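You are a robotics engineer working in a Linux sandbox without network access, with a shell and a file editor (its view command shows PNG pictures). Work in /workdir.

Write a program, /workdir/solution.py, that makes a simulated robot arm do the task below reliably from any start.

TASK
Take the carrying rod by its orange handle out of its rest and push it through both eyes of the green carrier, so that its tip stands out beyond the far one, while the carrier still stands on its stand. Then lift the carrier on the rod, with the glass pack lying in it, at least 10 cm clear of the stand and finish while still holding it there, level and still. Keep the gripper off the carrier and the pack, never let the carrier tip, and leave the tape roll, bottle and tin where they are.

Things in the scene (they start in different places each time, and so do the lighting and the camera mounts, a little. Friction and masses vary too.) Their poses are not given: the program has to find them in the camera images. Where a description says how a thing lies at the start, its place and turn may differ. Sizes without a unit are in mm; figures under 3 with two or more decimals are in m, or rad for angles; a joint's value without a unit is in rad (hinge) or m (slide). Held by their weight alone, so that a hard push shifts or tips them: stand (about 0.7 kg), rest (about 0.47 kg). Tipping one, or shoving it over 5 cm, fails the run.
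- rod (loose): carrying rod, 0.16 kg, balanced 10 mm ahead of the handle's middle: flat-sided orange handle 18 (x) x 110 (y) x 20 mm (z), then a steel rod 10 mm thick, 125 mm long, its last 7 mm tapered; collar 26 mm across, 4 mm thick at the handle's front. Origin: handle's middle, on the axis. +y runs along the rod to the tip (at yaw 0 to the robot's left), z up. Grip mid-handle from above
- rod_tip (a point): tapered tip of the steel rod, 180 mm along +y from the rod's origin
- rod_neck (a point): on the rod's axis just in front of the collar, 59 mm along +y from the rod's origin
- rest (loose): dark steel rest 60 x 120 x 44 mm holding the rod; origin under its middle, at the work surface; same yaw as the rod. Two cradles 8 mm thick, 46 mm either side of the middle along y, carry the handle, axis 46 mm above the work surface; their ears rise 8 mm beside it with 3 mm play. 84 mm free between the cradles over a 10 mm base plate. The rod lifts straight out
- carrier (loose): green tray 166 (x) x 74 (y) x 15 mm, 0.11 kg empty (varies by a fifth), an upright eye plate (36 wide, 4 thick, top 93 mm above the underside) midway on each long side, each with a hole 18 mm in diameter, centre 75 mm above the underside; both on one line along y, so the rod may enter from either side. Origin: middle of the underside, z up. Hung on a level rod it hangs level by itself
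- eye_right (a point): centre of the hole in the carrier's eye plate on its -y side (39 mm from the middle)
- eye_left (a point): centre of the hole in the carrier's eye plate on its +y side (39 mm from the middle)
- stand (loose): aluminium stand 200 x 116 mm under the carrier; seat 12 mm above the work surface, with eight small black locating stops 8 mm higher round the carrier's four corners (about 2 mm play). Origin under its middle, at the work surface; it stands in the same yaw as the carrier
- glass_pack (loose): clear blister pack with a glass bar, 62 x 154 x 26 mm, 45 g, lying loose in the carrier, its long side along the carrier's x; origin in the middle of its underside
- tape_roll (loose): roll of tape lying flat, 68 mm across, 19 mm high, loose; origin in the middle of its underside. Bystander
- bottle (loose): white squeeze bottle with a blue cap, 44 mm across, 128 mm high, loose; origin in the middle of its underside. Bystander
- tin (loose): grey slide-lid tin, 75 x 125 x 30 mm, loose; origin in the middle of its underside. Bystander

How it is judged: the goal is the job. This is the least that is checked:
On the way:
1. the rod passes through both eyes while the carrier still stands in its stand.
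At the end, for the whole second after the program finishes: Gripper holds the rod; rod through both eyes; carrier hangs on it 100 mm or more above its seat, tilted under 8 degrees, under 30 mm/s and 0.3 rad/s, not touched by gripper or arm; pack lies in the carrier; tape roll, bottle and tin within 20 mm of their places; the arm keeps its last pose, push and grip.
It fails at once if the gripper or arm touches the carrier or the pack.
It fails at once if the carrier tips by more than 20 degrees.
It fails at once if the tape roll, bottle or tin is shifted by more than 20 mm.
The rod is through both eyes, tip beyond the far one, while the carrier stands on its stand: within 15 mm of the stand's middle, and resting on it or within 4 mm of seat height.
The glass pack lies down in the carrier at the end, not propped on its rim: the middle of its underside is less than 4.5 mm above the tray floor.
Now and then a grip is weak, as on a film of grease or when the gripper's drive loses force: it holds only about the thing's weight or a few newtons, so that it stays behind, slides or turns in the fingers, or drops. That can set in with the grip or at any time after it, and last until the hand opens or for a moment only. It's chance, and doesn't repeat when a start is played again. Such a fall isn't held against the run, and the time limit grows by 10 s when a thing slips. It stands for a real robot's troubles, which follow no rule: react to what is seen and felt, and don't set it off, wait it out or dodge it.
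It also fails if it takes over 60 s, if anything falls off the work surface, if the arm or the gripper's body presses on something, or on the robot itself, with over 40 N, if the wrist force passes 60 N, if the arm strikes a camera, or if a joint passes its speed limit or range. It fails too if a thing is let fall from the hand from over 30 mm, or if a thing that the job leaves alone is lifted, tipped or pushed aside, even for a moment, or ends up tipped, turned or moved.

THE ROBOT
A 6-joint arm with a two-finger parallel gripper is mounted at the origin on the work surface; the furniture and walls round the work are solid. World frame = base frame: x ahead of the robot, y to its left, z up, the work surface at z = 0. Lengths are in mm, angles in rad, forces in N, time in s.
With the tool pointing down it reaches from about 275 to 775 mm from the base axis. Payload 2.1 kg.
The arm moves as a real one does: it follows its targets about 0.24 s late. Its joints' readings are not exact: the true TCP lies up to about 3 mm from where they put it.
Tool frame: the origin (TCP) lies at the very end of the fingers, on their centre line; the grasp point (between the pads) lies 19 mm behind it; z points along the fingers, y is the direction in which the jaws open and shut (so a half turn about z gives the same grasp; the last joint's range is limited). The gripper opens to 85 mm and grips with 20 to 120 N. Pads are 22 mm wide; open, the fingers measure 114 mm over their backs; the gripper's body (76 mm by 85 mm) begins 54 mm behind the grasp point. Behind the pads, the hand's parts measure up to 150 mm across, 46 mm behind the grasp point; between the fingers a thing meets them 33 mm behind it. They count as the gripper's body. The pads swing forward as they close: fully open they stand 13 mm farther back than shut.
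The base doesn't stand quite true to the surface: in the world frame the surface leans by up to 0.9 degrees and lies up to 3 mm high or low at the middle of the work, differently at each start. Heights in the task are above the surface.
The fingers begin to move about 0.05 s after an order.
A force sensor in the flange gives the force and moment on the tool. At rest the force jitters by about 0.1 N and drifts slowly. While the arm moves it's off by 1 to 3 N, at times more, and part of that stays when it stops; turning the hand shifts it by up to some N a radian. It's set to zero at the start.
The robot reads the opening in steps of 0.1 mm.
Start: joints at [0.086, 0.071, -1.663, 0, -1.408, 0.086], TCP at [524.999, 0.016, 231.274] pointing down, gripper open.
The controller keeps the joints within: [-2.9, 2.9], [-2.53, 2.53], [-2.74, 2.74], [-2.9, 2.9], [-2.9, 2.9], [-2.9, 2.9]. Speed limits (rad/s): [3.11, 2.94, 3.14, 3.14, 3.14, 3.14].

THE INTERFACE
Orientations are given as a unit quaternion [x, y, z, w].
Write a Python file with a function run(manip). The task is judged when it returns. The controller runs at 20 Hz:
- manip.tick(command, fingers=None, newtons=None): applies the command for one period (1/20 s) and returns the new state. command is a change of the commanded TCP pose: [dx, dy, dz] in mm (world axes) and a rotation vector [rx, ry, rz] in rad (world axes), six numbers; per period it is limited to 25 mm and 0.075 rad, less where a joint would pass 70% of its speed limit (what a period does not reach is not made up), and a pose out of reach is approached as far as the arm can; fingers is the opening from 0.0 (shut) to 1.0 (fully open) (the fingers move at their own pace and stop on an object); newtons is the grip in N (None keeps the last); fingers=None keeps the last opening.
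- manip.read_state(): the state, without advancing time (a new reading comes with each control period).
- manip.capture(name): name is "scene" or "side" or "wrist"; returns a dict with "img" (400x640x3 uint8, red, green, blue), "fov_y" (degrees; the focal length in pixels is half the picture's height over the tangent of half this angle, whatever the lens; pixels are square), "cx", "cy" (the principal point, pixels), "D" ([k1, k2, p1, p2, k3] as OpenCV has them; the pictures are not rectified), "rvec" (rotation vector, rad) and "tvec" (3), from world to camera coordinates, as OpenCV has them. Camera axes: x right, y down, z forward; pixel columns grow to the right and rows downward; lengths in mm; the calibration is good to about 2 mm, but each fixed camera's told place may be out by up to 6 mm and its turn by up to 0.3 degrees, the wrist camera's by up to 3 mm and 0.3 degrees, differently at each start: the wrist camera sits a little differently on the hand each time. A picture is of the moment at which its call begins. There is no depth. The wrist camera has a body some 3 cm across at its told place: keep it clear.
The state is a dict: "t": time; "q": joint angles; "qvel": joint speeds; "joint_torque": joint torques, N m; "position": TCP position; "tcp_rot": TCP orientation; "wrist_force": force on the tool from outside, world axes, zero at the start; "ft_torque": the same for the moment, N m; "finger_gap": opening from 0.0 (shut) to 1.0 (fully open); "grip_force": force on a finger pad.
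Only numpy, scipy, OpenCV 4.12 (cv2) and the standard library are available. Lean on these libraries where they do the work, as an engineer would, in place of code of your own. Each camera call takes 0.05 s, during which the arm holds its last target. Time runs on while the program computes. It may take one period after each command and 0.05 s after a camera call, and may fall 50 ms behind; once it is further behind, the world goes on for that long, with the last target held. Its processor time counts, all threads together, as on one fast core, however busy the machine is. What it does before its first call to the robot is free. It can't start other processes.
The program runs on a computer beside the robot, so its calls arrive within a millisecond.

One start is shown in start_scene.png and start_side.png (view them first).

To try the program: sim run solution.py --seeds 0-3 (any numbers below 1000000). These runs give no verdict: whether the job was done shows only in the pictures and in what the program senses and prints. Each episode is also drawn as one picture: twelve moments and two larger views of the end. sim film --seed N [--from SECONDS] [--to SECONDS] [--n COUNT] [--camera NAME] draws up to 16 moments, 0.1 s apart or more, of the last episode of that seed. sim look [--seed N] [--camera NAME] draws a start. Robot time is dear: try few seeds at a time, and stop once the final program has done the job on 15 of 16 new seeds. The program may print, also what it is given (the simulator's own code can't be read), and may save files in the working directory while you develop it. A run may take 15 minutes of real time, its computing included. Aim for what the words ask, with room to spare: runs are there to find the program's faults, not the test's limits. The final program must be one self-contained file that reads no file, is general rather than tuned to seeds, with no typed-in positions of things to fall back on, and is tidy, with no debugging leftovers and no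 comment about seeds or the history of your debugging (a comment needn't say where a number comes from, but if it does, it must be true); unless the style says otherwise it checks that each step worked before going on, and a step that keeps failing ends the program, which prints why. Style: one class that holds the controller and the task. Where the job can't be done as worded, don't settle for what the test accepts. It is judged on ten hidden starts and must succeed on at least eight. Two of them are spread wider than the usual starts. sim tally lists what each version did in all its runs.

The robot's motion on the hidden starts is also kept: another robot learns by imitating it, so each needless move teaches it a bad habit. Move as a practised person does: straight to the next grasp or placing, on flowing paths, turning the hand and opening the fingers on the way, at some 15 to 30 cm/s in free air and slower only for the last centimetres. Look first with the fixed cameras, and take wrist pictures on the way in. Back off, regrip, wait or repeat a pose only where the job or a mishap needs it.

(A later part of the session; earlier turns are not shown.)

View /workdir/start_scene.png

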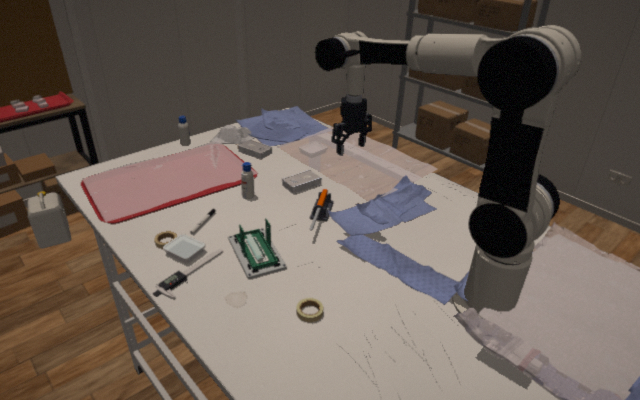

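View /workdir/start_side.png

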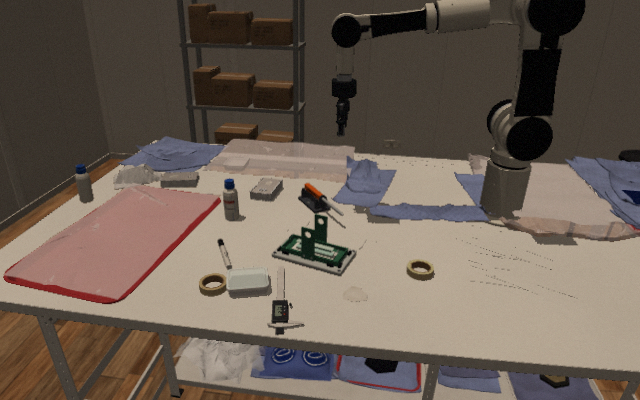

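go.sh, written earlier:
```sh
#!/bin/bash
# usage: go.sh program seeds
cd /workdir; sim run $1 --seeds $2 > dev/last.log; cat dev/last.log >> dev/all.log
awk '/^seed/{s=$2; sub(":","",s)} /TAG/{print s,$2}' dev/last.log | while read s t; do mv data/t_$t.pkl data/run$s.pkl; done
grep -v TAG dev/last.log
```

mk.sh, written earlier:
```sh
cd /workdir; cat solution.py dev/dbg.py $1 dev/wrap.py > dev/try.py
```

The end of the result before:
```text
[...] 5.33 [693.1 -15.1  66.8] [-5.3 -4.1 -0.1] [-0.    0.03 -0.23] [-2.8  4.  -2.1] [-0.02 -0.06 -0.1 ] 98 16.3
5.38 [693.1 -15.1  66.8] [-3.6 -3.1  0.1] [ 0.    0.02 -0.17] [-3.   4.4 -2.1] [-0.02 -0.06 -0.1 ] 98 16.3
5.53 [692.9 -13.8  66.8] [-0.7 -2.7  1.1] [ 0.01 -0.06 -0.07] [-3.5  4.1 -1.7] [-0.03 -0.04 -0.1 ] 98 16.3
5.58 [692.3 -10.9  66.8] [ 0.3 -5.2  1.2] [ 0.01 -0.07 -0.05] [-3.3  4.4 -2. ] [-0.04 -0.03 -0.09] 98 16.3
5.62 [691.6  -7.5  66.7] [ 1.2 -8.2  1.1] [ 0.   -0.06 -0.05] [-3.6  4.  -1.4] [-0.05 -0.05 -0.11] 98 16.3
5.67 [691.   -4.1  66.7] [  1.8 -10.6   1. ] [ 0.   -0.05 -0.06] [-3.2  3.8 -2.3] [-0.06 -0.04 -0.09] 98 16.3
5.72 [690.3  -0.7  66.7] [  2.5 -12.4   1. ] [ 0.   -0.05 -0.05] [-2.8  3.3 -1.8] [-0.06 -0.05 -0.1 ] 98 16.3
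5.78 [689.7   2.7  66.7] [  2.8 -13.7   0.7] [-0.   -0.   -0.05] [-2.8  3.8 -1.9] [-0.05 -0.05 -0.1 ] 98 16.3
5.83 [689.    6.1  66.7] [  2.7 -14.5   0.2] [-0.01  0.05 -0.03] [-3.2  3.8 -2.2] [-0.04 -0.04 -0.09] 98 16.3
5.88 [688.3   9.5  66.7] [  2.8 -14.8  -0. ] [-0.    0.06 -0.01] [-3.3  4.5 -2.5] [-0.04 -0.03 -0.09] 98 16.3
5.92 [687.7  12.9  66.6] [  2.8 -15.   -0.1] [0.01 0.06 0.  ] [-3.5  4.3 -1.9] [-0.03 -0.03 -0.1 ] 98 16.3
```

```bash
cd /workdir; cat > dev/ed.py <<'E'
def edit(path,*pairs):
    s=open(path).read()
    for a,b in pairs:
        assert s.count(a)==1,(s.count(a),a)
        s=s.replace(a,b)
    open(path,'w').write(s)
E
PYTHONPATH=dev python3 - <<'E'
from ed import edit
edit('solution.py',
('''def camera(poses, view):
    """World to camera, corrected for the mount's error and for the arm's error in direction."""
    if view.name != "wrist":
        return poses[view.name] @ view.T
    return poses["wrist"] @ view.T @ view.hand @ inv(turned(view.hand, poses["arm"]))
''','''def pictured_hand(poses, view):
    """The hand in the middle of a wrist picture's exposure, which lies `lag` ms back."""
    back = -poses["lag"][0, 3] * view.motion
    return turned(view.hand @ pose(back[:3], back[3:]), poses["arm"])


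def camera(poses, view):
    """World to camera, with the fitted corrections."""
    if view.name != "wrist":
        return poses[view.name] @ view.T
    return poses["wrist"] @ view.T @ view.hand @ inv(pictured_hand(poses, view))


def camera_motion(view):
    """The twist per ms with which still things pass the camera, in its axes."""
    return -adjoint(view.T @ view.hand) @ view.motion if view.name == "wrist" else np.zeros(6)
'''),
('''    def adjoint(T):
        R = T[:3, :3]
        return np.block([[R, np.cross(T[:3, 3], R.T).T], [np.zeros((3, 3)), R]])

''',''),
('''def raised(T, height):''','''def adjoint(T):
    """Takes a twist (shift, turn) from T's own axes to those it is given in."""
    A = np.zeros((6, 6))
    A[:3, :3] = A[3:, 3:] = T[:3, :3]
    A[:3, 3:] = np.cross(T[:3, 3], T[:3, :3].T).T
    return A


def raised(T, height):'''),
('''def match_edges(view, T, edges, reach):''','''def match_edges(view, T, edges, reach, sweep):'''),
('''    Returns the matches (points, normals, pixels) and the share of coloured edge points found.
''','''    `sweep` is the thing's twist in the camera during the exposure, which blurs the edges.
    Returns the matches (points, normals, pixels, blur) and the share of coloured points found.
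'''),
('np.empty((0, 7))','np.empty((0, 8))'),
('''        along = (normals[:, ::-1] * [1, -1])[:, None]
        rgb = sum(sample(view.image, across + k * along) for k in (-0.8, 0, 0.8)) / 3
''','''        swept = project(view, apply(pose(sweep[:3], sweep[3:]) @ T, points))
        blur = ((swept - pixels) * normals).sum(1, keepdims=True)
        stroke = (blur * normals + normals[:, ::-1] * [2.5, -2.5])[:, None]
        rgb = sum(sample(view.image, across + k * stroke) for k in np.linspace(-0.4, 0.4, 5)) / 5
'''),
('pixels + shift[:, None] * normals][good])','pixels + shift[:, None] * normals, blur][good])'),
('[3, 5], axis=1), share','[3, 5, 7], axis=1), share'),
('    points, normals, pixels = matches\n','    points, normals, pixels, blur = matches\n'),
('''    weight = 1 / (1 + (error / scale) ** 2) ** 2 / EDGE_NOISE ** 2''','''    weight = 1 / (1 + (error / scale) ** 2) ** 2 / (EDGE_NOISE ** 2 + (blur.ravel() / 4) ** 2)'''),
('''@ slot["arm"][3:]
''','''@ slot["arm"][3:]
                J[6:] -= np.outer(s.motion, slot["lag"][0])
'''),
('''def fit(poses, free, ties, views, things, reaches, earlier=()):
    """Fits the free poses to the things' outlines in the views and to the earlier sightings.

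    Returns the new sightings.
    """
    fresh = [SimpleNamespace(view=view, thing=thing) for view in views for thing in things]
    for reach in reaches:
        for s in fresh:''','''def sightings(views, things):
    return [SimpleNamespace(view=view, thing=thing, motion=camera_motion(view), share=0.0)
            for view in views for thing in things]


def fit(poses, free, ties, seen, reaches, fresh=slice(None)):
    """Fits the free poses to all sightings, matching the fresh ones anew at each reach."""
    for reach in reaches:
        for s in seen[fresh]:'''),
('''            s.matches, s.share = match_edges(s.view, T, edges, s.reach)
        adjust(poses, free, ties, [*earlier, *fresh])
    return fresh
''','''            sweep = 2 * poses["lag"][0, 3] * s.motion
            s.matches, s.share = match_edges(s.view, T, edges, s.reach, sweep)
        adjust(poses, free, ties, seen)
'''),
('''        self.poses = {name: np.eye(4) for name in ("world", "arm", *CAMERAS)}
        self.commanded = self.tcp
''','''        # The unknowns of the fit. Beside the things' poses these are a correction for each camera,
        # the "arm's" error in direction, and the wrist pictures' "lag" in ms, kept as a shift in x.
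        self.poses = {name: np.eye(4) for name in ("world", "arm", *CAMERAS)}
        self.poses["lag"] = pose((5, 0, 0))
        self.commanded = self.tcp
        self.motion = np.zeros(6)       # the hand's twist per ms
'''),
('''        self.state = self.manip.tick(step, fingers, GRIP)
''','''        then, before = self.state["t"], self.tcp
        self.state = self.manip.tick(step, fingers, GRIP)
        self.motion = difference(before, self.tcp) / (1000 * (self.state["t"] - then))
'''),
('view.hand = inv(view.T) @ self.mount','view.hand, view.motion = inv(view.T) @ self.mount, np.zeros(6)'),
('{**CAMERAS, "arm": 1.0}','{**CAMERAS, "arm": 1.0, "lag": 6.0}'),
('''        fit(poses, self.free, self.ties, views[:2], things, (12, 12))
        self.seen = fit(poses, self.free, self.ties, views, things, (16, 12, 6, 4, 2))
''','''        self.seen = sightings(views, things)
        self.refit((12, 12), slice(-len(things)))       # the fixed cameras first
        self.refit((16, 12, 6, 4, 2), slice(None))
'''),
('''        view = self.look("wrist")
        self.seen += fit(self.poses, self.free, self.ties, [view], things, (10, 4, 2), self.seen)
''','''        view = self.look("wrist")
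        view.motion = self.motion
        self.seen += sightings([view], things)
        self.refit((10, 4, 2), slice(-len(things), None))
'''),
('''    def refine(self, things):''','''    def refit(self, reaches, fresh):
        fit(self.poses, self.free, self.ties, self.seen, reaches, fresh)

    def refine(self, things):'''),
('''        poses = {**self.poses, thing: expected}
        seen, = fit(poses, [thing], [("world", thing, expected, sigmas)], [view], [thing], reaches)
        return poses[thing], seen.share''','''        poses, seen = {**self.poses, thing: expected}, sightings([view], [thing])
        fit(poses, [thing], [("world", thing, expected, sigmas)], seen, reaches)
        return poses[thing], seen[0].share'''),
('hand = turned(view.hand, self.poses["arm"])','hand = pictured_hand(self.poses, view)'),
('turned(self.wrist_view.hand, self.poses["arm"]) @ self.hold','pictured_hand(self.poses, self.wrist_view) @ self.hold'),
('''            self.tick(fingers=SHUT)
''','''            self.tick(fingers=SHUT)
            self.refit((2,), slice(len(gaps) % 6, None, 6))     # match the pictures once more
'''),
('''    def glancing(self, hand):
        """The hand leant just enough for its camera to take in the carrier."""
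        carrier = self.poses["carrier"]
        marks = apply(carrier, [(0, 0, 70), (-60, 0, 0), (60, 0, 0)])
        axis = np.cross(carrier[:3, 3] - hand[:3, 3], (0, 0, 1))
        for lean in np.arange(0, 0.46, 0.05):
            leant = turned(hand, pose(rotvec=lean * axis / norm(axis)))
            pixels = project(self.wrist_view, apply(self.mount @ inv(leant), marks))
            if in_picture(self.wrist_view, pixels, 20).all():
                break
        return leant
''','''    def glancing(self, start, midway, *rest):
        """A route's midway pose, leant just enough for the camera to see the carrier in passing."""
        carrier, view = self.poses["carrier"], self.wrist_view
        marks = apply(carrier, [(0, 0, 60), (-60, 0, 0), (60, 0, 0)])
        axis = np.cross(carrier[:3, 3] - midway[:3, 3], (0, 0, 1))
        for lean in np.arange(0, 0.61, 0.1):
            leant = turned(midway, pose(rotvec=lean * axis / norm(axis)))
            hands = map(hand_pose, spline([start, leant, *rest])(np.linspace(0, 0.4, 9)))
            if any(in_picture(view, project(view, apply(self.mount @ inv(T), marks)), 12).all()
                   for T in hands):
                break
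        return leant
'''),
('''        start, goal = coordinates(self.target), coordinates(self.grasp_pose())
        midway = self.glancing(hand_pose(start + (goal - start) * (0.5, 0.5, 0.1, 0.45, 0, 0)))
        self.descend(lambda grasp: [midway, raised(grasp, 90), raised(grasp, 45), grasp])
''','''
        def way_down(grasp):
            return [raised(grasp, 90), raised(grasp, 45), grasp]

        start, goal = coordinates(self.target), coordinates(self.grasp_pose())
        midway = hand_pose(start + (goal - start) * (0.5, 0.5, 0.1, 0.45, 0, 0))
        midway = self.glancing(self.target, midway, *way_down(self.grasp_pose()))
        self.descend(lambda grasp: [midway, *way_down(grasp)])
'''),
('''        neck, tip = norm(apply(hold, marks) - apply(self.hold_seen, marks), axis=1)
        return share < 0.6 or neck > 1.6 or tip > 8''','''        neck, tip = np.abs(apply(inv(self.hold_seen) @ hold, marks) - marks)
        return share < 0.6 or neck[1] > 2.5 or neck[2] > 1.8 or tip[2] > 7'''),
)
edit('dev/dbg.py',("'carrier pts'","'lag %.1f'%s.poses['lag'][0,3], 'pts'"),
("d = norm(apply(h, mk) - apply(expected, mk), axis=1)","d = np.abs(apply(inv(expected) @ h, mk) - mk).ravel()[[2,5,1]]"),
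("""        print('  eyes t""","""        if s.state['t']-getattr(s,'_t',0)>.25: s._t=s.state['t']; print('  eyes t"""),
("if view.name == 'scene' and thing == 'carrier': print('  scene eye', (apply(inv(expected) @ T, (0, 0, 75)) - (0, 0, 75)).round(1), round(sh, 2), 'tip', s.tip().round(1))","if view.name == 'scene' and thing == 'carrier': print('  scene', (apply(inv(expected) @ T, (0, 0, 75)) - (0, 0, 75)).round(1), round(sh, 2), end='')"),
("""    def measure_hold(s):""","""    def lift(s):
        s._z0=s.tcp[2,3]; s._tq=np.array(s.state['ft_torque']); s._zp=0
        return super().lift()
    _z0=None
    def tick(s,*a,**k):
        super().tick(*a,**k)
        if s._z0 is not None:
            z=s.tcp[2,3]-s._z0
            if norm(s.state['ft_torque']-s._tq)>.09: print('  load onset %.1f..%.1f'%(s._zp,z)); s._z0=None
            s._zp=z
    def measure_hold(s):"""))
E
cat > dev/t5.py <<'E'
import sys; sys.path[:0]=['dev','.']
import solution as m, numpy as np
from replay import Replay
np.set_printoptions(suppress=True,linewidth=200)
f=lambda T:np.round(np.r_[T[:3,3],np.degrees(m.rotvec_of(T))],2)
for n in sys.argv[1:]:
    R=Replay(n); T=m.CarrierLift(R); T.survey(); T.approach(); T.grip(); P=T.poses
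    E=[]
    for s in T.seen:
        if s.view.name=='wrist' and len(s.matches[0])>5:
            p,nn,u,_=s.matches; E.append(((u-m.project(s.view,m.apply(m.camera(P,s.view)@P[s.thing],p)))*nn).sum(1))
    e=np.concatenate(E)
    R.i=max(i for i,l in enumerate(R.L) if l[0]=='cap')-1
    v=T.look('wrist'); X,_=T.carrier_on_rod(m.pose((0,113,-79)))
    print(n,P['lag'][0,3].round(1),len(e),np.minimum(abs(e),1.5).mean().round(3),'wrist',f(P['wrist']),'arm',f(P['arm'])[3:],'car',f(P['carrier']),'hang',m.apply(X,(0,-39,75)).round(1))
E
sed -i 's/^        return s.st$/        else: s.st={**s.st,"t":s.st["t"]+1e-4}\n        return s.st/' dev/replay.py
python3 dev/t5.py 8 9 10 11 && sh dev/mk.sh && dev/go.sh dev/try.py 2-8
```

```text
8 3.5 2265 0.401 wrist [ 0.07 -0.24  1.67 -0.28 -0.16  0.09] arm [-0.25  0.03  0.27] car [424.76 438.14  11.91   0.08   0.34  11.3 ] hang [-0.7 74.  -1.9]
9 3.4 2482 0.408 wrist [ 1.9  -0.32  1.09 -0.06 -0.2   0.09] arm [-0.26 -0.04  0.03] car [648.66 207.74   9.93  -0.49   0.56  10.99] hang [ 0.2 73.9 -2.9]
10 0.0 2812 0.299 wrist [-1.3   1.28  2.7  -0.09 -0.14  0.08] arm [-0.16 -0.1   0.08] car [555.43 159.3   12.98   0.05   0.66 -14.13] hang [ 0.3 74.  -4.8]
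11 9.5 2454 0.446 wrist [ 1.47  1.21  3.04 -0.23 -0.07  0.05] arm [-0.28 -0.09  0.08] car [398.4  203.03   5.71  -0.41  -0.06 -18.62] hang [-0.1 74.8 -1.8]
seed 2: ran (10.46 s, 0.11 s of it while the program computed)
  peaks (forces smoothed over 0.04 s; joint_speed as a share of its limit): {'wrist_N': 11.92, 'joint_speed': 0.37}
  printed:
    survey [640.44  53.32  42.74   0.64  -0.11   9.84] [523.35 299.24  11.36   0.6    0.06 -16.59] [1.   0.92 1.   0.99 1.   0.88]
    grip t=3.16 rod [641.84  53.33  41.91   0.51  -0.47   9.9 ] car [524.02 300.2   10.02   0.35  -0.02 -16.71] gap 16.5 F 98
       wrist [ 0.91  2.28  1.51 -0.03 -0.06  0.13] arm [-0.14 -0.06  0.18] lag 5.5 pts [116, 156, 156, 168, 170, 139, 60, 0]
      scene [ 0.  -0.4  0.2] 0.91  scene [ 0.  -0.5  0.1] 0.91  scene [ 0.  -0.5  0.1] 0.87  eyes t=7.16 [[0.4, 75.8, 0.9], [0.2, 153.8, 0.9]] [0.01 0.15 0.14] 0.98
      load onset 2.7..4.4
      eyes t=9.01 [[0.5, 73.6, -2.9], [0.5, 151.6, -3.0]] [-0.04  0.45  0.01] 0.98
    max dev [ 0.64  0.58  0.18 -1.  ]
    Traceback (most recent call last):
      File "/workdir/dev/try.py", line 919, in run
        try: _run(M())
             ~~~~^^^^^
      File "/workdir/dev/try.py", line 857, in run
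        CarrierLift(manip).run()
        ~~~~~~~~~~~~~~~~~~~~~~^^
      File "/workdir/dev/try.py", line 902, in run
        try: super().run()
             ~~~~~~~~~~~^^
      File "/workdir/dev/try.py", line 468, in run
        trouble = self.grip() or self.carry() or self.thread() or self.lift()
                                                                  ~~~~~~~~~^^
      File "/workdir/dev/try.py", line 891, in lift
        return super().lift()
               ~~~~~~~~~~~~^^
      File "/workdir/dev/try.py", line 791, in lift
        return self.check_hanging()
               ~~~~~~~~~~~~~~~~~~^^
      File "/workdir/dev/try.py", line 801, in check_hanging
        on_rod, share = self.carrier_on_rod(expected)
        ^^^^^^^^^^^^^
    TypeError: cannot unpack non-iterable NoneType object
seed 3: ran (9.84 s, 0.09 s of it while the program computed)
  peaks (forces smoothed over 0.04 s; joint_speed as a share of its limit): {'wrist_N': 12.92, 'joint_speed': 0.42}
  printed:
    survey [663.78  11.48  45.12   0.24  -0.5    9.63] [585.76 284.31  11.68   0.22  -0.47   3.07] [1.   0.86 1.   0.96 1.   0.89]
    grip t=3.14 rod [663.78  11.96  44.61   0.44  -0.65   9.68] car [585.71 284.89  11.33   0.21  -0.55   3.14] gap 16.2 F 98
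       wrist [ 0.65  0.15  0.49 -0.12 -0.13  0.07] arm [-0.06  0.01  0.11] lag 1.1 pts [109, 137, 154, 170, 207, 126, 35, 0]
      scene [-0.  -0.6 -0.5] 0.86  scene [-0.  -0.5 -0.5] 0.85  scene [-0.  -0.6 -0.2] 0.87  eyes t=6.59 [[-0.4, 76.8, -1.6], [-0.4, 154.8, -1.6]] [ 0.01  0.11 -0.01] 0.85
      load onset 3.1..4.8
      eyes t=8.34 [[0.1, 74.2, -4.8], [-0.0, 152.2, -5.4]] [-0.45  0.15  0.05] 0.91
    max dev [ 1.12  2.81  0.29 -1.  ]
    Traceback (most recent call last):
      File "/workdir/dev/try.py", line 919, in run
        try: _run(M())
             ~~~~^^^^^
      File "/workdir/dev/try.py", line 857, in run
        CarrierLift(manip).run()
        ~~~~~~~~~~~~~~~~~~~~~~^^
      File "/workdir/dev/try.py", line 902, in run
        try: super().run()
             ~~~~~~~~~~~^^
      File "/workdir/dev/try.py", line 468, in run
        trouble = self.grip() or self.carry() or self.thread() or self.lift()
                                                                  ~~~~~~~~~^^
      File "/workdir/dev/try.py", line 891, in lift
        return super().lift()
               ~~~~~~~~~~~~^^
      File "/workdir/dev/try.py", line 791, in lift
        return self.check_hanging()
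               ~~~~~~~~~~~~~~~~~~^^
      File "/workdir/dev/try.py", line 801, in check_hanging
        on_rod, share = self.carrier_on_rod(expected)
        ^^^^^^^^^^^^^
    TypeError: cannot unpack non-iterable NoneType object
seed 4: ran (9.72 s, 0.07 s of it while the program computed)
  peaks (forces smoothed over 0.04 s; joint_speed as a share of its limit): {'wrist_N': 11.85, 'joint_speed': 0.39}
  printed:
    survey [643.85 -24.36  45.37  -0.24   0.64 -18.89] [583.34 243.79  11.57  -0.23   0.65 -16.74] [1.   0.91 0.97 0.96 1.   0.91]
    grip t=2.67 rod [643.36 -24.58  44.25  -0.58   0.49 -18.95] car [582.47 244.36  10.49  -0.4    0.69 -16.75] gap 16.5 F 98
       wrist [ 0.75  0.15  0.7  -0.03 -0.2   0.04] arm [-0.03 -0.07  0.1 ] lag -0.3 pts [108, 138, 213, 201, 160, 116, 13]
      scene [ 0.  -0.2 -0.4] 0.89  scene [ 0.  -0.2 -0.3] 0.9  scene [-0.  -0.2 -0.2] 0.82  eyes t=6.42 [[0.4, 76.8, -0.3], [0.5, 154.8, -0.2]] [ 0.08  0.03 -0.09] 0.86
      load onset 1.9..3.2
      eyes t=8.28 [[0.1, 73.9, -2.5], [0.1, 151.9, -2.4]] [0.09 0.9  0.03] 0.97
    max dev [ 0.55  0.48  0.2  -1.  ]
    Traceback (most recent call last):
      File "/workdir/dev/try.py", line 919, in run
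        try: _run(M())
             ~~~~^^^^^
      File "/workdir/dev/try.py", line 857, in run
        CarrierLift(manip).run()
        ~~~~~~~~~~~~~~~~~~~~~~^^
      File "/workdir/dev/try.py", line 902, in run
        try: super().run()
             ~~~~~~~~~~~^^
      File "/workdir/dev/try.py", line 468, in run
        trouble = self.grip() or self.carry() or self.thread() or self.lift()
                                                                  ~~~~~~~~~^^
      File "/workdir/dev/try.py", line 891, in lift
        return super().lift()
               ~~~~~~~~~~~~^^
      File "/workdir/dev/try.py", line 791, in lift
        return self.check_hanging()
               ~~~~~~~~~~~~~~~~~~^^
      File "/workdir/dev/try.py", line 801, in check_hanging
        on_rod, share = self.carrier_on_rod(expected)
        ^^^^^^^^^^^^^
    TypeError: cannot unpack non-iterable NoneType object
seed 5: ran (10.1 s, 0.1 s of it while the program computed)
  peaks (forces smoothed over 0.04 s; joint_speed as a share of its limit): {'wrist_N': 11.65, 'joint_speed': 0.48}
  printed:
    survey [670.96 -44.14  41.42   0.67   0.29  -6.52] [628.41 295.69  11.78   0.66   0.31  -8.9 ] [1.   0.88 0.93 0.95 1.   0.87]
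    grip t=3.10 rod [669.07 -43.88  40.46   0.59   0.2   -6.51] car [625.8  297.83  11.97   0.7    0.43  -8.63] gap 16.5 F 98
       wrist [ 1.44 -1.43  2.01  0.07 -0.13  0.11] arm [-0.08  0.01  0.31] lag 0.3 pts [109, 141, 111, 163, 202, 123, 27, 0]
      scene [ 0.  -0.2 -0.3] 0.87  scene [ 0.  -0.3 -0.2] 0.85  scene [ 0.  -0.3  0.1] 0.8  eyes t=6.80 [[0.3, 76.7, -0.1], [0.4, 154.7, -0.2]] [-0.11 -0.07 -0.05] 0.75
      load onset 1.7..3.0
      eyes t=8.65 [[0.5, 73.9, -2.3], [0.4, 151.9, -2.5]] [-0.15  0.03  0.02] 0.96
    max dev [ 0.42  0.96  0.14 -1.  ]
    Traceback (most recent call last):
      File "/workdir/dev/try.py", line 919, in run
        try: _run(M())
             ~~~~^^^^^
      File "/workdir/dev/try.py", line 857, in run
        CarrierLift(manip).run()
        ~~~~~~~~~~~~~~~~~~~~~~^^
      File "/workdir/dev/try.py", line 902, in run
        try: super().run()
             ~~~~~~~~~~~^^
      File "/workdir/dev/try.py", line 468, in run
        trouble = self.grip() or self.carry() or self.thread() or self.lift()
                                                                  ~~~~~~~~~^^
      File "/workdir/dev/try.py", line 891, in lift
        return super().lift()
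               ~~~~~~~~~~~~^^
      File "/workdir/dev/try.py", line 791, in lift
        return self.check_hanging()
               ~~~~~~~~~~~~~~~~~~^^
      File "/workdir/dev/try.py", line 801, in check_hanging
        on_rod, share = self.carrier_on_rod(expected)
        ^^^^^^^^^^^^^
    TypeError: cannot unpack non-iterable NoneType object
seed 6: ran (21.22 s, 0.07 s of it while the program computed)
  peaks (forces smoothed over 0.04 s; joint_speed as a share of its limit): {'wrist_N': 16.5, 'joint_speed': 0.4}
  printed:
    survey [544.48  92.4   46.95   0.51   0.74  15.02] [493.75 340.04  15.17   0.34   0.73  -5.28] [1.   0.8  1.   0.99 1.   0.83]
    grip t=3.17 rod [544.05  92.15  48.06   0.14   1.33  14.99] car [493.24 340.08  15.01  -0.13   0.83  -5.33] gap 16.3 F 98
       wrist [ 1.91 -0.35  0.7  -0.24 -0.31 -0.09] arm [-0.26 -0.02  0.03] lag -0.2 pts [109, 151, 38, 93, 179, 167, 36, 0, 0]
    Attempt 1: the rod slipped on the way to the carrier.
      measure t=3.57 True [ 0.02 -0.29 -2.05 -0.14 -0.05 -0.09] F 4.5 gap 17.8
    grip t=4.92 rod [544.03  93.03  47.95   0.02   1.32  14.93] car [493.24 340.08  15.01  -0.13   0.83  -5.33] gap 16.3 F 98
       wrist [ 1.91 -0.35  0.7  -0.24 -0.31 -0.09] arm [-0.26 -0.02  0.03] lag -0.2 pts []
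      scene [-0.  -0.5 -0.1] 0.82  scene [ 0.  -0.5  0. ] 0.8  scene [-0.  -0.5  0.1] 0.78  eyes t=8.37 [[-0.6, 76.3, 0.9], [-0.6, 154.3, 0.9]] [ 0.   -0.1   0.03] 0.85
      hold t=8.87 [2.2 6.2 0.1] [ 0.   -0.05 -0.21 -1.92  0.   -0.  ] 1.0
    Attempt 2: the rod slipped under the load.
      measure t=9.12 True [ 0.03 -0.42 -2.5  -4.94  0.   -0.05] F 26.8 gap 17.4
      measure t=9.72 True [ 0.03 -0.34 -3.16 -3.5   0.   -0.04] F 28.3 gap 17.4
      load onset 3.7..3.1
      measure t=11.72 True [ 0.04 -0.4  -3.44 -3.42  0.   -0.04] F 28.4 gap 17.4
    grip t=14.47 rod [543.92  93.32  47.96   0.02   1.32  14.92] car [492.73 338.49  15.02  -0.13   0.83  -5.27] gap 16.3 F 98
       wrist [ 1.91 -0.35  0.7  -0.24 -0.31 -0.09] arm [-0.26 -0.02  0.03] lag -0.2 pts []
      scene [0.  1.1 0.1] 0.82  scene [0.  1.  0.1] 0.8  scene [0.  1.1 0.2] 0.77  eyes t=17.92 [[-0.2, 78.0, 0.8], [-0.2, 156.0, 0.9]] [ 0.07 -0.06 -0.03] 0.75
      load onset 3.5..5.0
      eyes t=19.77 [[-0.2, 74.2, -2.1], [-0.2, 152.2, -2.4]] [-0.21  0.17 -0.  ] 0.96
    max dev [ 2.18  6.24  0.14 -1.  ]
    Traceback (most recent call last):
      File "/workdir/dev/try.py", line 919, in run
        try: _run(M())
             ~~~~^^^^^
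      File "/workdir/dev/try.py", line 857, in run
        CarrierLift(manip).run()
        ~~~~~~~~~~~~~~~~~~~~~~^^
      File "/workdir/dev/try.py", line 902, in run
        try: super().run()
             ~~~~~~~~~~~^^
      File "/workdir/dev/try.py", line 468, in run
        trouble = self.grip() or self.carry() or self.thread() or self.lift()
                                                                  ~~~~~~~~~^^
      File "/workdir/dev/try.py", line 891, in lift
        return super().lift()
               ~~~~~~~~~~~~^^
      File "/workdir/dev/try.py", line 791, in lift
        return self.check_hanging()
               ~~~~~~~~~~~~~~~~~~^^
      File "/workdir/dev/try.py", line 801, in check_hanging
        on_rod, share = self.carrier_on_rod(expected)
        ^^^^^^^^^^^^^
    TypeError: cannot unpack non-iterable NoneType object
seed 7: ran (9.71 s, 0.06 s of it while the program computed)
  peaks (forces smoothed over 0.04 s; joint_speed as a share of its limit): {'wrist_N': 16.36, 'joint_speed': 0.41}
  printed:
    survey [477.45  23.69  43.19   0.79  -0.25  -4.58] [461.05 328.74  13.09   0.77  -0.21 -10.98] [0.95 0.78 0.92 0.92 1.   0.84]
    grip t=2.91 rod [479.15  23.51  44.91   0.5   -0.1   -4.54] car [462.63 328.88  13.61   0.44  -0.19 -11.22] gap 16.3 F 98
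       wrist [-0.33 -0.34  0.22 -0.26 -0.08 -0.05] arm [-0.2  -0.    0.08] lag 0.7 pts [108, 146, 30, 102, 178, 158, 19, 0]
      scene [ 0.  -0.2  0. ] 0.84  scene [ 0.  -0.3  0.1] 0.83  scene [-0.  -0.3 -0. ] 0.75  eyes t=6.41 [[-0.0, 76.0, 0.3], [0.1, 154.0, 0.3]] [-0.03  0.11 -0.08] 0.91
      load onset 2.9..4.4
      eyes t=8.26 [[0.4, 73.9, -4.2], [0.2, 151.9, -4.1]] [0.04 0.79 0.1 ] 0.95
    max dev [ 0.37  0.41  0.17 -1.  ]
    Traceback (most recent call last):
      File "/workdir/dev/try.py", line 919, in run
        try: _run(M())
             ~~~~^^^^^
      File "/workdir/dev/try.py", line 857, in run
        CarrierLift(manip).run()
        ~~~~~~~~~~~~~~~~~~~~~~^^
      File "/workdir/dev/try.py", line 902, in run
        try: super().run()
             ~~~~~~~~~~~^^
      File "/workdir/dev/try.py", line 468, in run
        trouble = self.grip() or self.carry() or self.thread() or self.lift()
                                                                  ~~~~~~~~~^^
      File "/workdir/dev/try.py", line 891, in lift
        return super().lift()
               ~~~~~~~~~~~~^^
      File "/workdir/dev/try.py", line 791, in lift
        return self.check_hanging()
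               ~~~~~~~~~~~~~~~~~~^^
      File "/workdir/dev/try.py", line 801, in check_hanging
        on_rod, share = self.carrier_on_rod(expected)
        ^^^^^^^^^^^^^
    TypeError: cannot unpack non-iterable NoneType object
seed 8: ran (10.88 s, 0.08 s of it while the program computed)
  peaks (forces smoothed over 0.04 s; joint_speed as a share of its limit): {'wrist_N': 12.28, 'joint_speed': 0.46}
  printed:
    survey [614.09 -24.7   44.91   0.13   0.3   18.41] [425.   436.23  12.     0.05   0.28  11.36] [0.88 0.79 1.   0.95 1.   0.  ]
    grip t=3.38 rod [614.91 -23.87  43.88   0.24   0.32  18.64] car [424.58 439.13  11.7    0.11   0.37  11.38] gap 16.3 F 98
       wrist [-0.04  0.34  1.46 -0.18 -0.12  0.01] arm [-0.14  0.02  0.23] lag 3.3 pts [134, 155, 0, 0, 47, 104, 47, 0, 0]
      scene [-0.  -0.2 -0.4] 0.81  scene [-0.  -0.1 -0.3] 0.79  scene [-0.  -0.3 -0.3] 0.77  eyes t=7.63 [[-1.7, 76.4, -0.1], [-1.7, 154.4, -0.5]] [-0.25  0.13 -0.03] 0.85
      load onset 1.8..3.0
      eyes t=9.38 [[-0.7, 73.6, -2.2], [-0.7, 151.6, -2.4]] [-0.13 -1.12  0.03] 0.95
    max dev [ 0.75  0.41  0.27 -1.  ]
    Traceback (most recent call last):
      File "/workdir/dev/try.py", line 919, in run
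        try: _run(M())
             ~~~~^^^^^
      File "/workdir/dev/try.py", line 857, in run
        CarrierLift(manip).run()
        ~~~~~~~~~~~~~~~~~~~~~~^^
      File "/workdir/dev/try.py", line 902, in run
        try: super().run()
             ~~~~~~~~~~~^^
      File "/workdir/dev/try.py", line 468, in run
        trouble = self.grip() or self.carry() or self.thread() or self.lift()
                                                                  ~~~~~~~~~^^
      File "/workdir/dev/try.py", line 891, in lift
        return super().lift()
               ~~~~~~~~~~~~^^
      File "/workdir/dev/try.py", line 791, in lift
        return self.check_hanging()
               ~~~~~~~~~~~~~~~~~~^^
      File "/workdir/dev/try.py", line 801, in check_hanging
        on_rod, share = self.carrier_on_rod(expected)
        ^^^^^^^^^^^^^
    TypeError: cannot unpack non-iterable NoneType object
seed 2 drawn, picture: /workdir/pics/film_25_2.png
seed 3 drawn, picture: /workdir/pics/film_25_3.png
seed 4 drawn, picture: /workdir/pics/film_25_4.png
seed 5 drawn, picture: /workdir/pics/film_25_5.png
seed 6 drawn, picture: /workdir/pics/film_25_6.png
seed 7 drawn, picture: /workdir/pics/film_25_7.png
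seed 8 drawn, picture: /workdir/pics/film_25_8.png
7 run
```

```bash
cd /workdir; sed -i 's/_f(T)\[3:\], round(sh, 2)); return T, sh/_f(T)[3:], round(sh, 2))\n        return T, sh/' dev/dbg.py; python3 dev/trk.py 6 3 5.1 1; python3 dev/trk.py 6 5.1 8.2 5;  python3 dev/trk.py 6 8.2 9.8 1; python3 dev/trk.py 6 9.8 14.6 3; sim film --seed 6 --from 8 --to 15 --n 16 --camera wrist
```

```text
3.02 [541.1 102.1  28.7] [0.5 0.2 1.3] [ 0.08 -0.02  0.01] [-7.3 -4.2  0.3] [-0.14  0.18 -0.23] 0 26.1
3.07 [541.1 102.1  28.7] [0.4 0.1 1.1] [ 0.06 -0.02  0.02] [-12.3  -5.5   1.9] [-0.27  0.66 -0.24] 0 18.5
3.12 [541.1 102.1  28.7] [0.6 0.1 1.3] [ 0.05 -0.03  0.02] [-9.9 -3.6 14.7] [ 0.02  0.69 -0.26] 98 16.3
3.17 [541.1 102.1  28.7] [0.6 0.1 1.3] [ 0.04 -0.04  0.02] [-10.2  -4.   15.3] [-0.04  0.7  -0.27] 98 16.3
3.27 [541.1 102.1  30. ] [ 0.7  0.1 -0.1] [ 0.03 -0.05  0.03] [-9.  -4.8  7.1] [-0.22  0.48 -0.25] 98 16.3
3.32 [541.1 102.1  32.9] [ 0.7  0.1 -3.1] [ 0.03 -0.06  0.03] [-7.3 -4.4 -0.3] [-0.17  0.2  -0.24] 42 17.3
3.37 [541.1 102.1  36.2] [ 0.6  0.1 -6.5] [ 0.04 -0.06  0.03] [-6.9 -4.   1. ] [-0.11  0.08 -0.24] 8 17.8
3.42 [541.8 102.2  29.8] [-0.2 -0.   0.1] [-0.01  0.04 -0.01] [-6.9 -4.1 -0.3] [-0.12  0.11 -0.24] 5 17.8
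3.47 [541.8 102.2  29.8] [-0.7 -0.2  0.6] [-0.03  0.11 -0.01] [-7.1 -4.3 -0.1] [-0.13  0.15 -0.23] 5 17.8
3.52 [541.8 102.2  29.8] [-0.7 -0.2  1. ] [-0.02  0.09 -0.01] [-7.4 -4.6  0. ] [-0.15  0.23 -0.23] 5 17.8
3.57 [541.8 102.2  29.8] [-0.6 -0.1  1.1] [-0.02  0.08 -0.  ] [-7.6 -4.3  0. ] [-0.15  0.23 -0.23] 4 17.8
3.67 [541.5 102.5  30.1] [-0.2 -0.4  0.7] [-0.    0.04 -0.02] [-7.9 -4.6  0.6] [-0.16  0.28 -0.24] 5 17.8
3.72 [540.8 103.2  30.9] [ 0.5 -1.1 -0.2] [ 0.01 -0.02 -0.05] [-8.1 -4.3  0.4] [-0.15  0.29 -0.24] 5 17.8
3.77 [540.5 103.6  31.2] [ 0.9 -1.4 -0.6] [ 0.03 -0.05 -0.07] [-8.1 -4.4  0.8] [-0.16  0.29 -0.24] 5 17.8
3.82 [540.5 103.6  31.2] [ 0.9 -1.4 -0.7] [ 0.02 -0.04 -0.06] [-7.4 -4.8  0. ] [-0.22  0.19 -0.24] 4 17.8
3.87 [540.5 103.6  31.2] [ 0.8 -1.1 -0.7] [ 0.02 -0.04 -0.04] [-7.5 -4.6 -0.5] [-0.2   0.19 -0.24] 4 17.8
3.92 [540.5 103.6  31.2] [ 0.8 -0.9 -0.6] [ 0.02 -0.05 -0.03] [-7.3 -4.3 -0.1] [-0.18  0.18 -0.25] 4 17.8
3.97 [540.5 103.6  31.2] [ 0.7 -0.6 -0.6] [ 0.02 -0.03 -0.01] [-7.2 -4.  -0.1] [-0.17  0.14 -0.23] 4 17.8
4.02 [540.5 103.6  31.2] [ 0.4 -0.5 -0.6] [0.01 0.   0.  ] [-7.1 -4.4 -0.6] [-0.16  0.15 -0.24] 4 17.8
4.07 [540.5 103.6  31.2] [ 0.3 -0.3 -0.5] [0.01 0.01 0.01] [-7.3 -4.3 -0.3] [-0.15  0.15 -0.22] 4 17.8
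4.12 [540.5 103.6  31.2] [ 0.3 -0.2 -0.3] [0.01 0.02 0.01] [-7.5 -4.1  0.1] [-0.12  0.21 -0.24] 0 23.7
4.17 [540.5 103.6  31.2] [ 0.3 -0.2 -0.1] [0.01 0.01 0.01] [-7.6 -4.1  0.1] [-0.13  0.21 -0.25] 0 31.1
4.22 [540.5 103.6  31.2] [ 0.3 -0.1 -0. ] [0.02 0.01 0.01] [-7.3 -4.3  0.2] [-0.13  0.2  -0.24] 0 38.5
4.27 [540.5 103.6  31.2] [ 0.3 -0.1  0.1] [0.02 0.   0.01] [-7.4 -4.2  0.4] [-0.12  0.21 -0.24] 0 45.7
4.32 [540.5 103.6  31.2] [ 0.3 -0.   0.2] [ 0.02 -0.    0.01] [-7.4 -4.5  0.1] [-0.12  0.21 -0.24] 0 46.8
4.42 [540.8 103.   31.1] [-0.   0.6  0.3] [0.21 0.09 0.05] [-7.3 -4.3 -0. ] [-0.15  0.21 -0.25] 0 46.8
4.47 [541.  102.7  29.6] [-0.1  0.9  1.9] [0.29 0.12 0.06] [-7.3 -4.5  0.2] [-0.13  0.22 -0.24] 0 46.8
4.52 [541.  102.7  28.9] [-0.1  0.9  2.6] [0.28 0.12 0.02] [-7.5 -4.5 -0.2] [-0.14  0.21 -0.24] 0 46.8
4.57 [541.  102.7  28.9] [-0.1  0.9  2.6] [0.25 0.1  0.  ] [-7.5 -4.3  0.1] [-0.14  0.2  -0.25] 0 46.8
4.62 [541.  102.7  28.9] [0.4 0.8 2.6] [0.21 0.02 0.  ] [-7.6 -4.5  0.2] [-0.14  0.22 -0.26] 0 46.8
4.67 [541.  102.7  28.9] [0.7 0.7 2.4] [ 0.17 -0.03  0.01] [-7.6 -4.6  0.2] [-0.13  0.2  -0.25] 0 40.8
4.72 [541.  102.7  28.9] [0.7 0.6 2. ] [ 0.14 -0.04  0.01] [-7.7 -4.3 -0. ] [-0.13  0.21 -0.24] 0 33.5
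4.77 [541.  102.7  28.9] [0.5 0.4 1.6] [ 0.11 -0.03  0.  ] [-7.7 -4.7  0. ] [-0.14  0.2  -0.25] 0 26.1
4.82 [541.  102.7  28.9] [0.4 0.3 1.2] [ 0.09 -0.01 -0.  ] [-8.1 -4.   2.3] [-0.18  0.56 -0.24] 2 18.7
4.87 [541.  102.7  28.9] [0.5 0.3 1.3] [ 0.07 -0.03  0.01] [-12.4  -3.5  16.1] [-0.03  1.1  -0.25] 98 16.3
4.92 [541.  102.7  28.9] [0.5 0.3 1.3] [ 0.06 -0.03  0.01] [-12.2  -3.9  16.1] [-0.05  1.04 -0.26] 98 16.3
5.02 [541.  102.7  30.2] [0.6 0.3 0. ] [ 0.05 -0.03  0.01] [-12.6  -3.7  16.1] [-0.03  1.07 -0.26] 98 16.3
5.07 [541.  102.7  33. ] [ 0.5  0.3 -2.8] [ 0.05 -0.03  0.01] [-12.3  -3.8  16. ] [-0.02  1.09 -0.25] 98 16.3
5.12 [541.  102.7  36.4] [ 0.5  0.3 -6.1] [ 0.05 -0.03  0.01] [-10.5  -3.4  11.5] [ 0.02  0.71 -0.25] 97 16.3
5.37 [541.  102.7  59.3] [ -0.9  -0.1 -21.5] [0.   0.16 0.  ] [-7.4 -4.3 -2. ] [-0.13  0.22 -0.25] 29 17.4
5.67 [488.6 100.9  73.1] [43.1  1.1 -8.6] [ 0.1   0.14 11.76] [-6.4 -3.7 -0.2] [-0.12  0.12 -0.23] 29 17.4
6.02 [472.8 112.4  73. ] [10.1 -5.1  2.4] [ 0.04 -0.14  2.98] [-7.9 -3.  -1.3] [-0.07  0.25 -0.24] 29 17.4
6.37 [473.2 116.7  73. ] [ 0.6 -4.9  0.3] [-0.    0.01  0.18] [-7.  -2.5 -1.5] [-0.09  0.2  -0.22] 29 17.4
6.62 [474.8 133.9  73. ] [ -1.1 -14.4   0.5] [ 0.03 -0.03 -0.02] [-6.8 -3.2 -1.9] [-0.1   0.18 -0.23] 29 17.4
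6.92 [476.7 154.5  72.9] [ -1.2 -16.3   0.2] [ 0.03 -0.02  0.02] [-7.3 -3.1 -1.2] [-0.11  0.2  -0.23] 29 17.4
7.22 [478.6 175.1  72.8] [ -1.2 -16.5   0.3] [ 0.03 -0.01  0.01] [-6.9 -2.6 -1.5] [-0.11  0.21 -0.24] 29 17.4
7.57 [480.9 199.2  72.8] [ -1.2 -16.4   0.3] [ 0.03 -0.    0.01] [-7.2 -3.  -1.5] [-0.08  0.19 -0.24] 29 17.4
7.87 [482.8 219.8  72.7] [ -1.3 -16.7   0.2] [0.03 0.   0.02] [-7.3 -2.7 -0.7] [-0.09  0.2  -0.22] 29 17.4
8.22 [484.5 237.8  72.7] [ -0.8 -11.3   0.2] [ 0.02 -0.    0.01] [-7.  -2.7 -1.4] [-0.09  0.18 -0.24] 29 17.4
8.32 [484.5 237.8  72.7] [-0.3 -5.8  0.2] [ 0.03 -0.    0.03] [-6.9 -2.1 -1.3] [-0.06  0.21 -0.22] 29 17.4
8.37 [484.5 237.8  72.7] [-0.2 -3.9  0.1] [0.03 0.   0.04] [-7.3 -2.5 -1.2] [-0.07  0.19 -0.23] 29 17.4
8.47 [484.3 237.1  73.2] [ 0.1 -1.1 -0.5] [ 0.02  0.01 -0.01] [-7.3 -2.3 -1.7] [-0.08  0.2  -0.24] 29 17.4
8.52 [484.1 236.2  74.7] [ 0.4  0.3 -1.8] [ 0.02  0.01 -0.05] [-7.  -2.1 -1.3] [-0.1   0.19 -0.23] 29 17.4
8.57 [484.1 236.2  76.4] [ 0.4  0.5 -3.4] [ 0.02  0.01 -0.04] [-6.8 -2.  -1. ] [-0.07  0.17 -0.23] 29 17.4
8.62 [484.1 236.2  78.1] [ 0.2  0.3 -5.1] [-0.    0.05 -0.05] [-6.8 -2.3 -1.3] [-0.09  0.18 -0.22] 29 17.4
8.67 [484.1 236.2  79.8] [-0.   0.2 -6.3] [-0.02  0.08 -0.05] [-7.1 -2.4 -1.7] [-0.1   0.21 -0.23] 29 17.4
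8.72 [484.1 236.2  81.6] [-0.2  0.2 -7.1] [-0.02  0.09 -0.04] [-7.  -2.4 -1.3] [-0.09  0.19 -0.23] 29 17.4
8.77 [484.1 236.2  83.3] [-0.2  0.1 -7.5] [-0.02  0.08 -0.02] [-7.1 -2.3 -1.4] [-0.09  0.19 -0.23] 29 17.4
8.82 [484.1 236.2  85. ] [-0.1  0.2 -7.5] [ 0.    0.05 -0.01] [-7.3 -2.5 -1.4] [-0.12  0.19 -0.23] 29 17.4
8.87 [484.1 236.2  86.7] [-0.   0.3 -7.6] [0.01 0.03 0.  ] [-7.1 -2.8 -1.3] [-0.11  0.21 -0.25] 28 17.4
8.97 [484.1 236.5  79.2] [0.1 0.1 3.4] [ 0.02 -0.03  0.01] [-6.7 -2.  -1.5] [-0.08  0.2  -0.23] 27 17.4
9.02 [484.1 236.5  79.2] [0.3 0.2 4.6] [ 0.05 -0.07  0.01] [-6.6 -1.8 -0.8] [-0.1   0.21 -0.22] 27 17.4
9.07 [484.1 236.5  79.2] [0.4 0.2 4.8] [ 0.06 -0.08  0.01] [-7.  -2.1 -2. ] [-0.08  0.22 -0.23] 27 17.4
9.12 [484.1 236.5  79.2] [0.6 0.2 4.4] [ 0.06 -0.1   0.02] [-6.8 -2.1 -1.7] [-0.08  0.21 -0.23] 27 17.4
9.22 [484.1 236.4  78.9] [0.8 0.5 3.2] [-0.24 -0.07  0.01] [-6.8 -2.9 -1.6] [-0.07  0.2  -0.24] 27 17.4
9.27 [484.1 236.1  78.4] [0.6 0.7 2.8] [-0.75  0.01  0.03] [-6.7 -3.1 -1.6] [-0.07  0.19 -0.24] 27 17.4
9.32 [484.  235.9  77.9] [0.5 0.8 2.5] [-1.21  0.09  0.05] [-6.8 -2.9 -1.1] [-0.07  0.19 -0.23] 26 17.4
9.37 [484.  235.7  77.5] [0.3 1.  2.2] [-1.56  0.16  0.07] [-6.4 -2.6 -1.3] [-0.06  0.18 -0.26] 26 17.4
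9.42 [484.  235.5  77. ] [0.  1.1 1.7] [-1.84  0.24  0.08] [-6.4 -2.6 -1.7] [-0.08  0.18 -0.23] 26 17.4
9.47 [484.  235.3  76.5] [-0.1  1.   1.5] [-2.03  0.28  0.07] [-7.  -2.6 -1.5] [-0.11  0.2  -0.23] 26 17.4
9.52 [484. 235.  76.] [-0.1  0.9  1.6] [-2.15  0.3   0.07] [-7.1 -2.7 -1.3] [-0.12  0.19 -0.23] 26 17.4
9.57 [484.  234.8  75.5] [0.  0.9 1.8] [-2.23  0.29  0.06] [-6.5 -2.1 -1.1] [-0.11  0.19 -0.22] 28 17.4
9.62 [484.  234.6  75.1] [0.1 0.9 2.1] [-2.27  0.28  0.05] [-6.7 -2.3 -0.9] [-0.12  0.18 -0.21] 28 17.4
9.67 [483.9 234.5  74.8] [0.2 0.8 2.1] [-2.09  0.24  0.04] [-6.5 -2.4 -1.1] [-0.13  0.19 -0.22] 28 17.4
9.72 [483.9 234.5  74.8] [0.2 0.6 1.7] [-1.6   0.19  0.02] [-7.  -2.3 -1.6] [-0.14  0.2  -0.21] 28 17.4
9.82 [483.9 233.9  74.9] [0.3 0.5 1. ] [-0.51  0.07 -0.03] [-7.2 -2.2 -1.3] [-0.16  0.22 -0.2 ] 28 17.4
9.97 [483.  224.5  75.2] [1.1 9.1 0.3] [ 0.93 -0.08 -0.07] [-7.3 -1.5 -1.3] [-0.13  0.22 -0.2 ] 28 17.4
10.12 [482.1 214.1  75.2] [ 1.4 14.6 -0.2] [ 0.43 -0.03  0.04] [-7.1 -1.8 -0.9] [-0.13  0.2  -0.2 ] 28 17.4
10.27 [481.1 203.7  75.2] [ 1.6 15.7  0. ] [ 0.17 -0.01  0.02] [-6.8 -1.9 -1.4] [-0.14  0.21 -0.21] 28 17.4
10.42 [480.2 193.3  75.3] [ 1.8 15.9  0.3] [ 0.08 -0.02 -0.01] [-7.7 -2.1 -1.3] [-0.14  0.2  -0.23] 28 17.4
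10.57 [479.2 182.9  75.3] [ 1.8 15.9  0.3] [ 0.04 -0.   -0.02] [-6.9 -2.5 -1.2] [-0.16  0.21 -0.22] 28 17.4
10.72 [478.2 172.5  75.3] [ 1.6 15.9  0.3] [ 0.01  0.02 -0.  ] [-6.7 -2.7 -1.5] [-0.15  0.21 -0.21] 28 17.4
10.87 [477.3 162.1  75.3] [ 1.7 15.8  0.2] [-0.    0.01  0.01] [-6.9 -2.  -1.2] [-0.13  0.22 -0.2 ] 28 17.4
11.02 [476.3 151.7  75.4] [ 1.8 15.8  0.3] [-0.01 -0.01  0.03] [-7.6 -1.9 -1.1] [-0.14  0.21 -0.22] 28 17.4
11.17 [475.4 141.3  75.4] [ 1.8 15.9  0.2] [ 0.   -0.01  0.02] [-6.  -2.1 -0.9] [-0.14  0.19 -0.21] 28 17.4
11.32 [474.4 130.9  75.4] [ 1.8 16.   0.2] [ 0.02 -0.01  0.01] [-7.2 -2.  -1.5] [-0.14  0.21 -0.21] 28 17.4
11.47 [473.4 120.5  75.5] [ 1.9 16.1  0.2] [ 0.03 -0.03  0.  ] [-7.4 -1.9 -0.5] [-0.13  0.21 -0.2 ] 28 17.4
11.62 [472.6 111.8  75.5] [ 1.8 14.3  0.2] [ 0.03 -0.04  0.01] [-6.9 -2.  -1. ] [-0.14  0.21 -0.21] 28 17.4
11.82 [472.6 110.6  75.5] [0.8 4.8 0.3] [ 0.04 -0.03 -0.08] [-6.9 -2.6 -1.4] [-0.16  0.2  -0.22] 28 17.4
11.97 [482.8 103.2  75.7] [-9.5  8.9  0. ] [ 0.01 -0.07 -3.03] [-7.5 -2.1 -1.1] [-0.11  0.22 -0.21] 28 17.4
12.12 [510.7 102.7  75.7] [-31.5   4.4   1.1] [-0.13 -0.25 -9.1 ] [-8.4 -2.8 -1. ] [-0.15  0.28 -0.22] 28 17.4
12.27 [539.4 104.4  68.1] [-40.3  -0.1   9.4] [ -0.19  -0.38 -11.79] [-8.2 -3.5 -0.7] [-0.18  0.25 -0.23] 28 17.4
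12.42 [540.3 104.5  50.7] [-16.5  -0.2  21.1] [-0.09 -0.23 -5.3 ] [-6.6 -3.4 -0.6] [-0.17  0.08 -0.24] 28 17.4
12.57 [540.3 104.5  44.8] [-6.3 -0.5 13.1] [-0.07  0.15 -1.81] [-7.4 -3.6 -1.5] [-0.2   0.17 -0.21] 28 17.4
12.72 [540.3 104.5  39.7] [-2.2 -0.1  9.8] [-0.01  0.09 -0.54] [-7.9 -3.6 -1.4] [-0.2   0.19 -0.22] 28 17.4
12.87 [540.3 104.5  34.5] [-0.4  0.1  9.4] [ 0.03 -0.03 -0.14] [-8.4 -3.5 -1.2] [-0.18  0.2  -0.21] 28 17.4
13.02 [540.3 104.5  33.2] [0.4 0.2 5.4] [ 0.04 -0.06 -0.03] [-7.4 -4.  -1.7] [-0.2   0.19 -0.22] 28 17.4
13.17 [540.3 104.5  33.2] [0.6 0.2 2.2] [ 0.04 -0.04 -0.  ] [-7.1 -4.  -1.3] [-0.2   0.19 -0.22] 28 17.4
13.32 [540.3 104.5  33.2] [0.5 0.1 1. ] [ 0.04 -0.03  0.  ] [-7.5 -4.4 -1.3] [-0.21  0.18 -0.22] 28 17.4
13.47 [540.3 104.5  33.2] [0.4 0.1 0.7] [ 0.04 -0.03  0.01] [-7.6 -4.2  0.4] [-0.19  0.2  -0.22] 0 23.2
13.62 [540.3 104.5  33.2] [0.4 0.1 0.5] [ 0.04 -0.03  0.  ] [-7.5 -4.3  0.6] [-0.18  0.2  -0.22] 0 45.4
13.82 [540.5 104.1  33.2] [0.2 0.4 0.4] [0.93 0.23 0.01] [-7.5 -4.1  0.7] [-0.18  0.18 -0.24] 0 46.8
13.97 [540.9 103.   31.8] [-0.2  0.3  1.2] [ 2.75  0.79 -0.12] [-7.6 -4.6 -0.1] [-0.19  0.2  -0.24] 0 46.8
14.12 [540.9 103.   28.9] [-0.4  0.5  2.8] [1.24 0.41 0.01] [-7.8 -4.   0.8] [-0.15  0.21 -0.23] 0 46.8
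14.27 [540.9 103.   28.9] [0.  0.8 1.7] [0.45 0.1  0.06] [-7.6 -4.2  0. ] [-0.13  0.19 -0.23] 0 33.5
14.42 [540.9 103.   28.9] [0.5 0.3 1.4] [ 0.17 -0.    0.02] [-12.   -2.5  15.8] [ 0.16  1.02 -0.18] 98 16.3
picture: /workdir/pics/part_0_6.png
```

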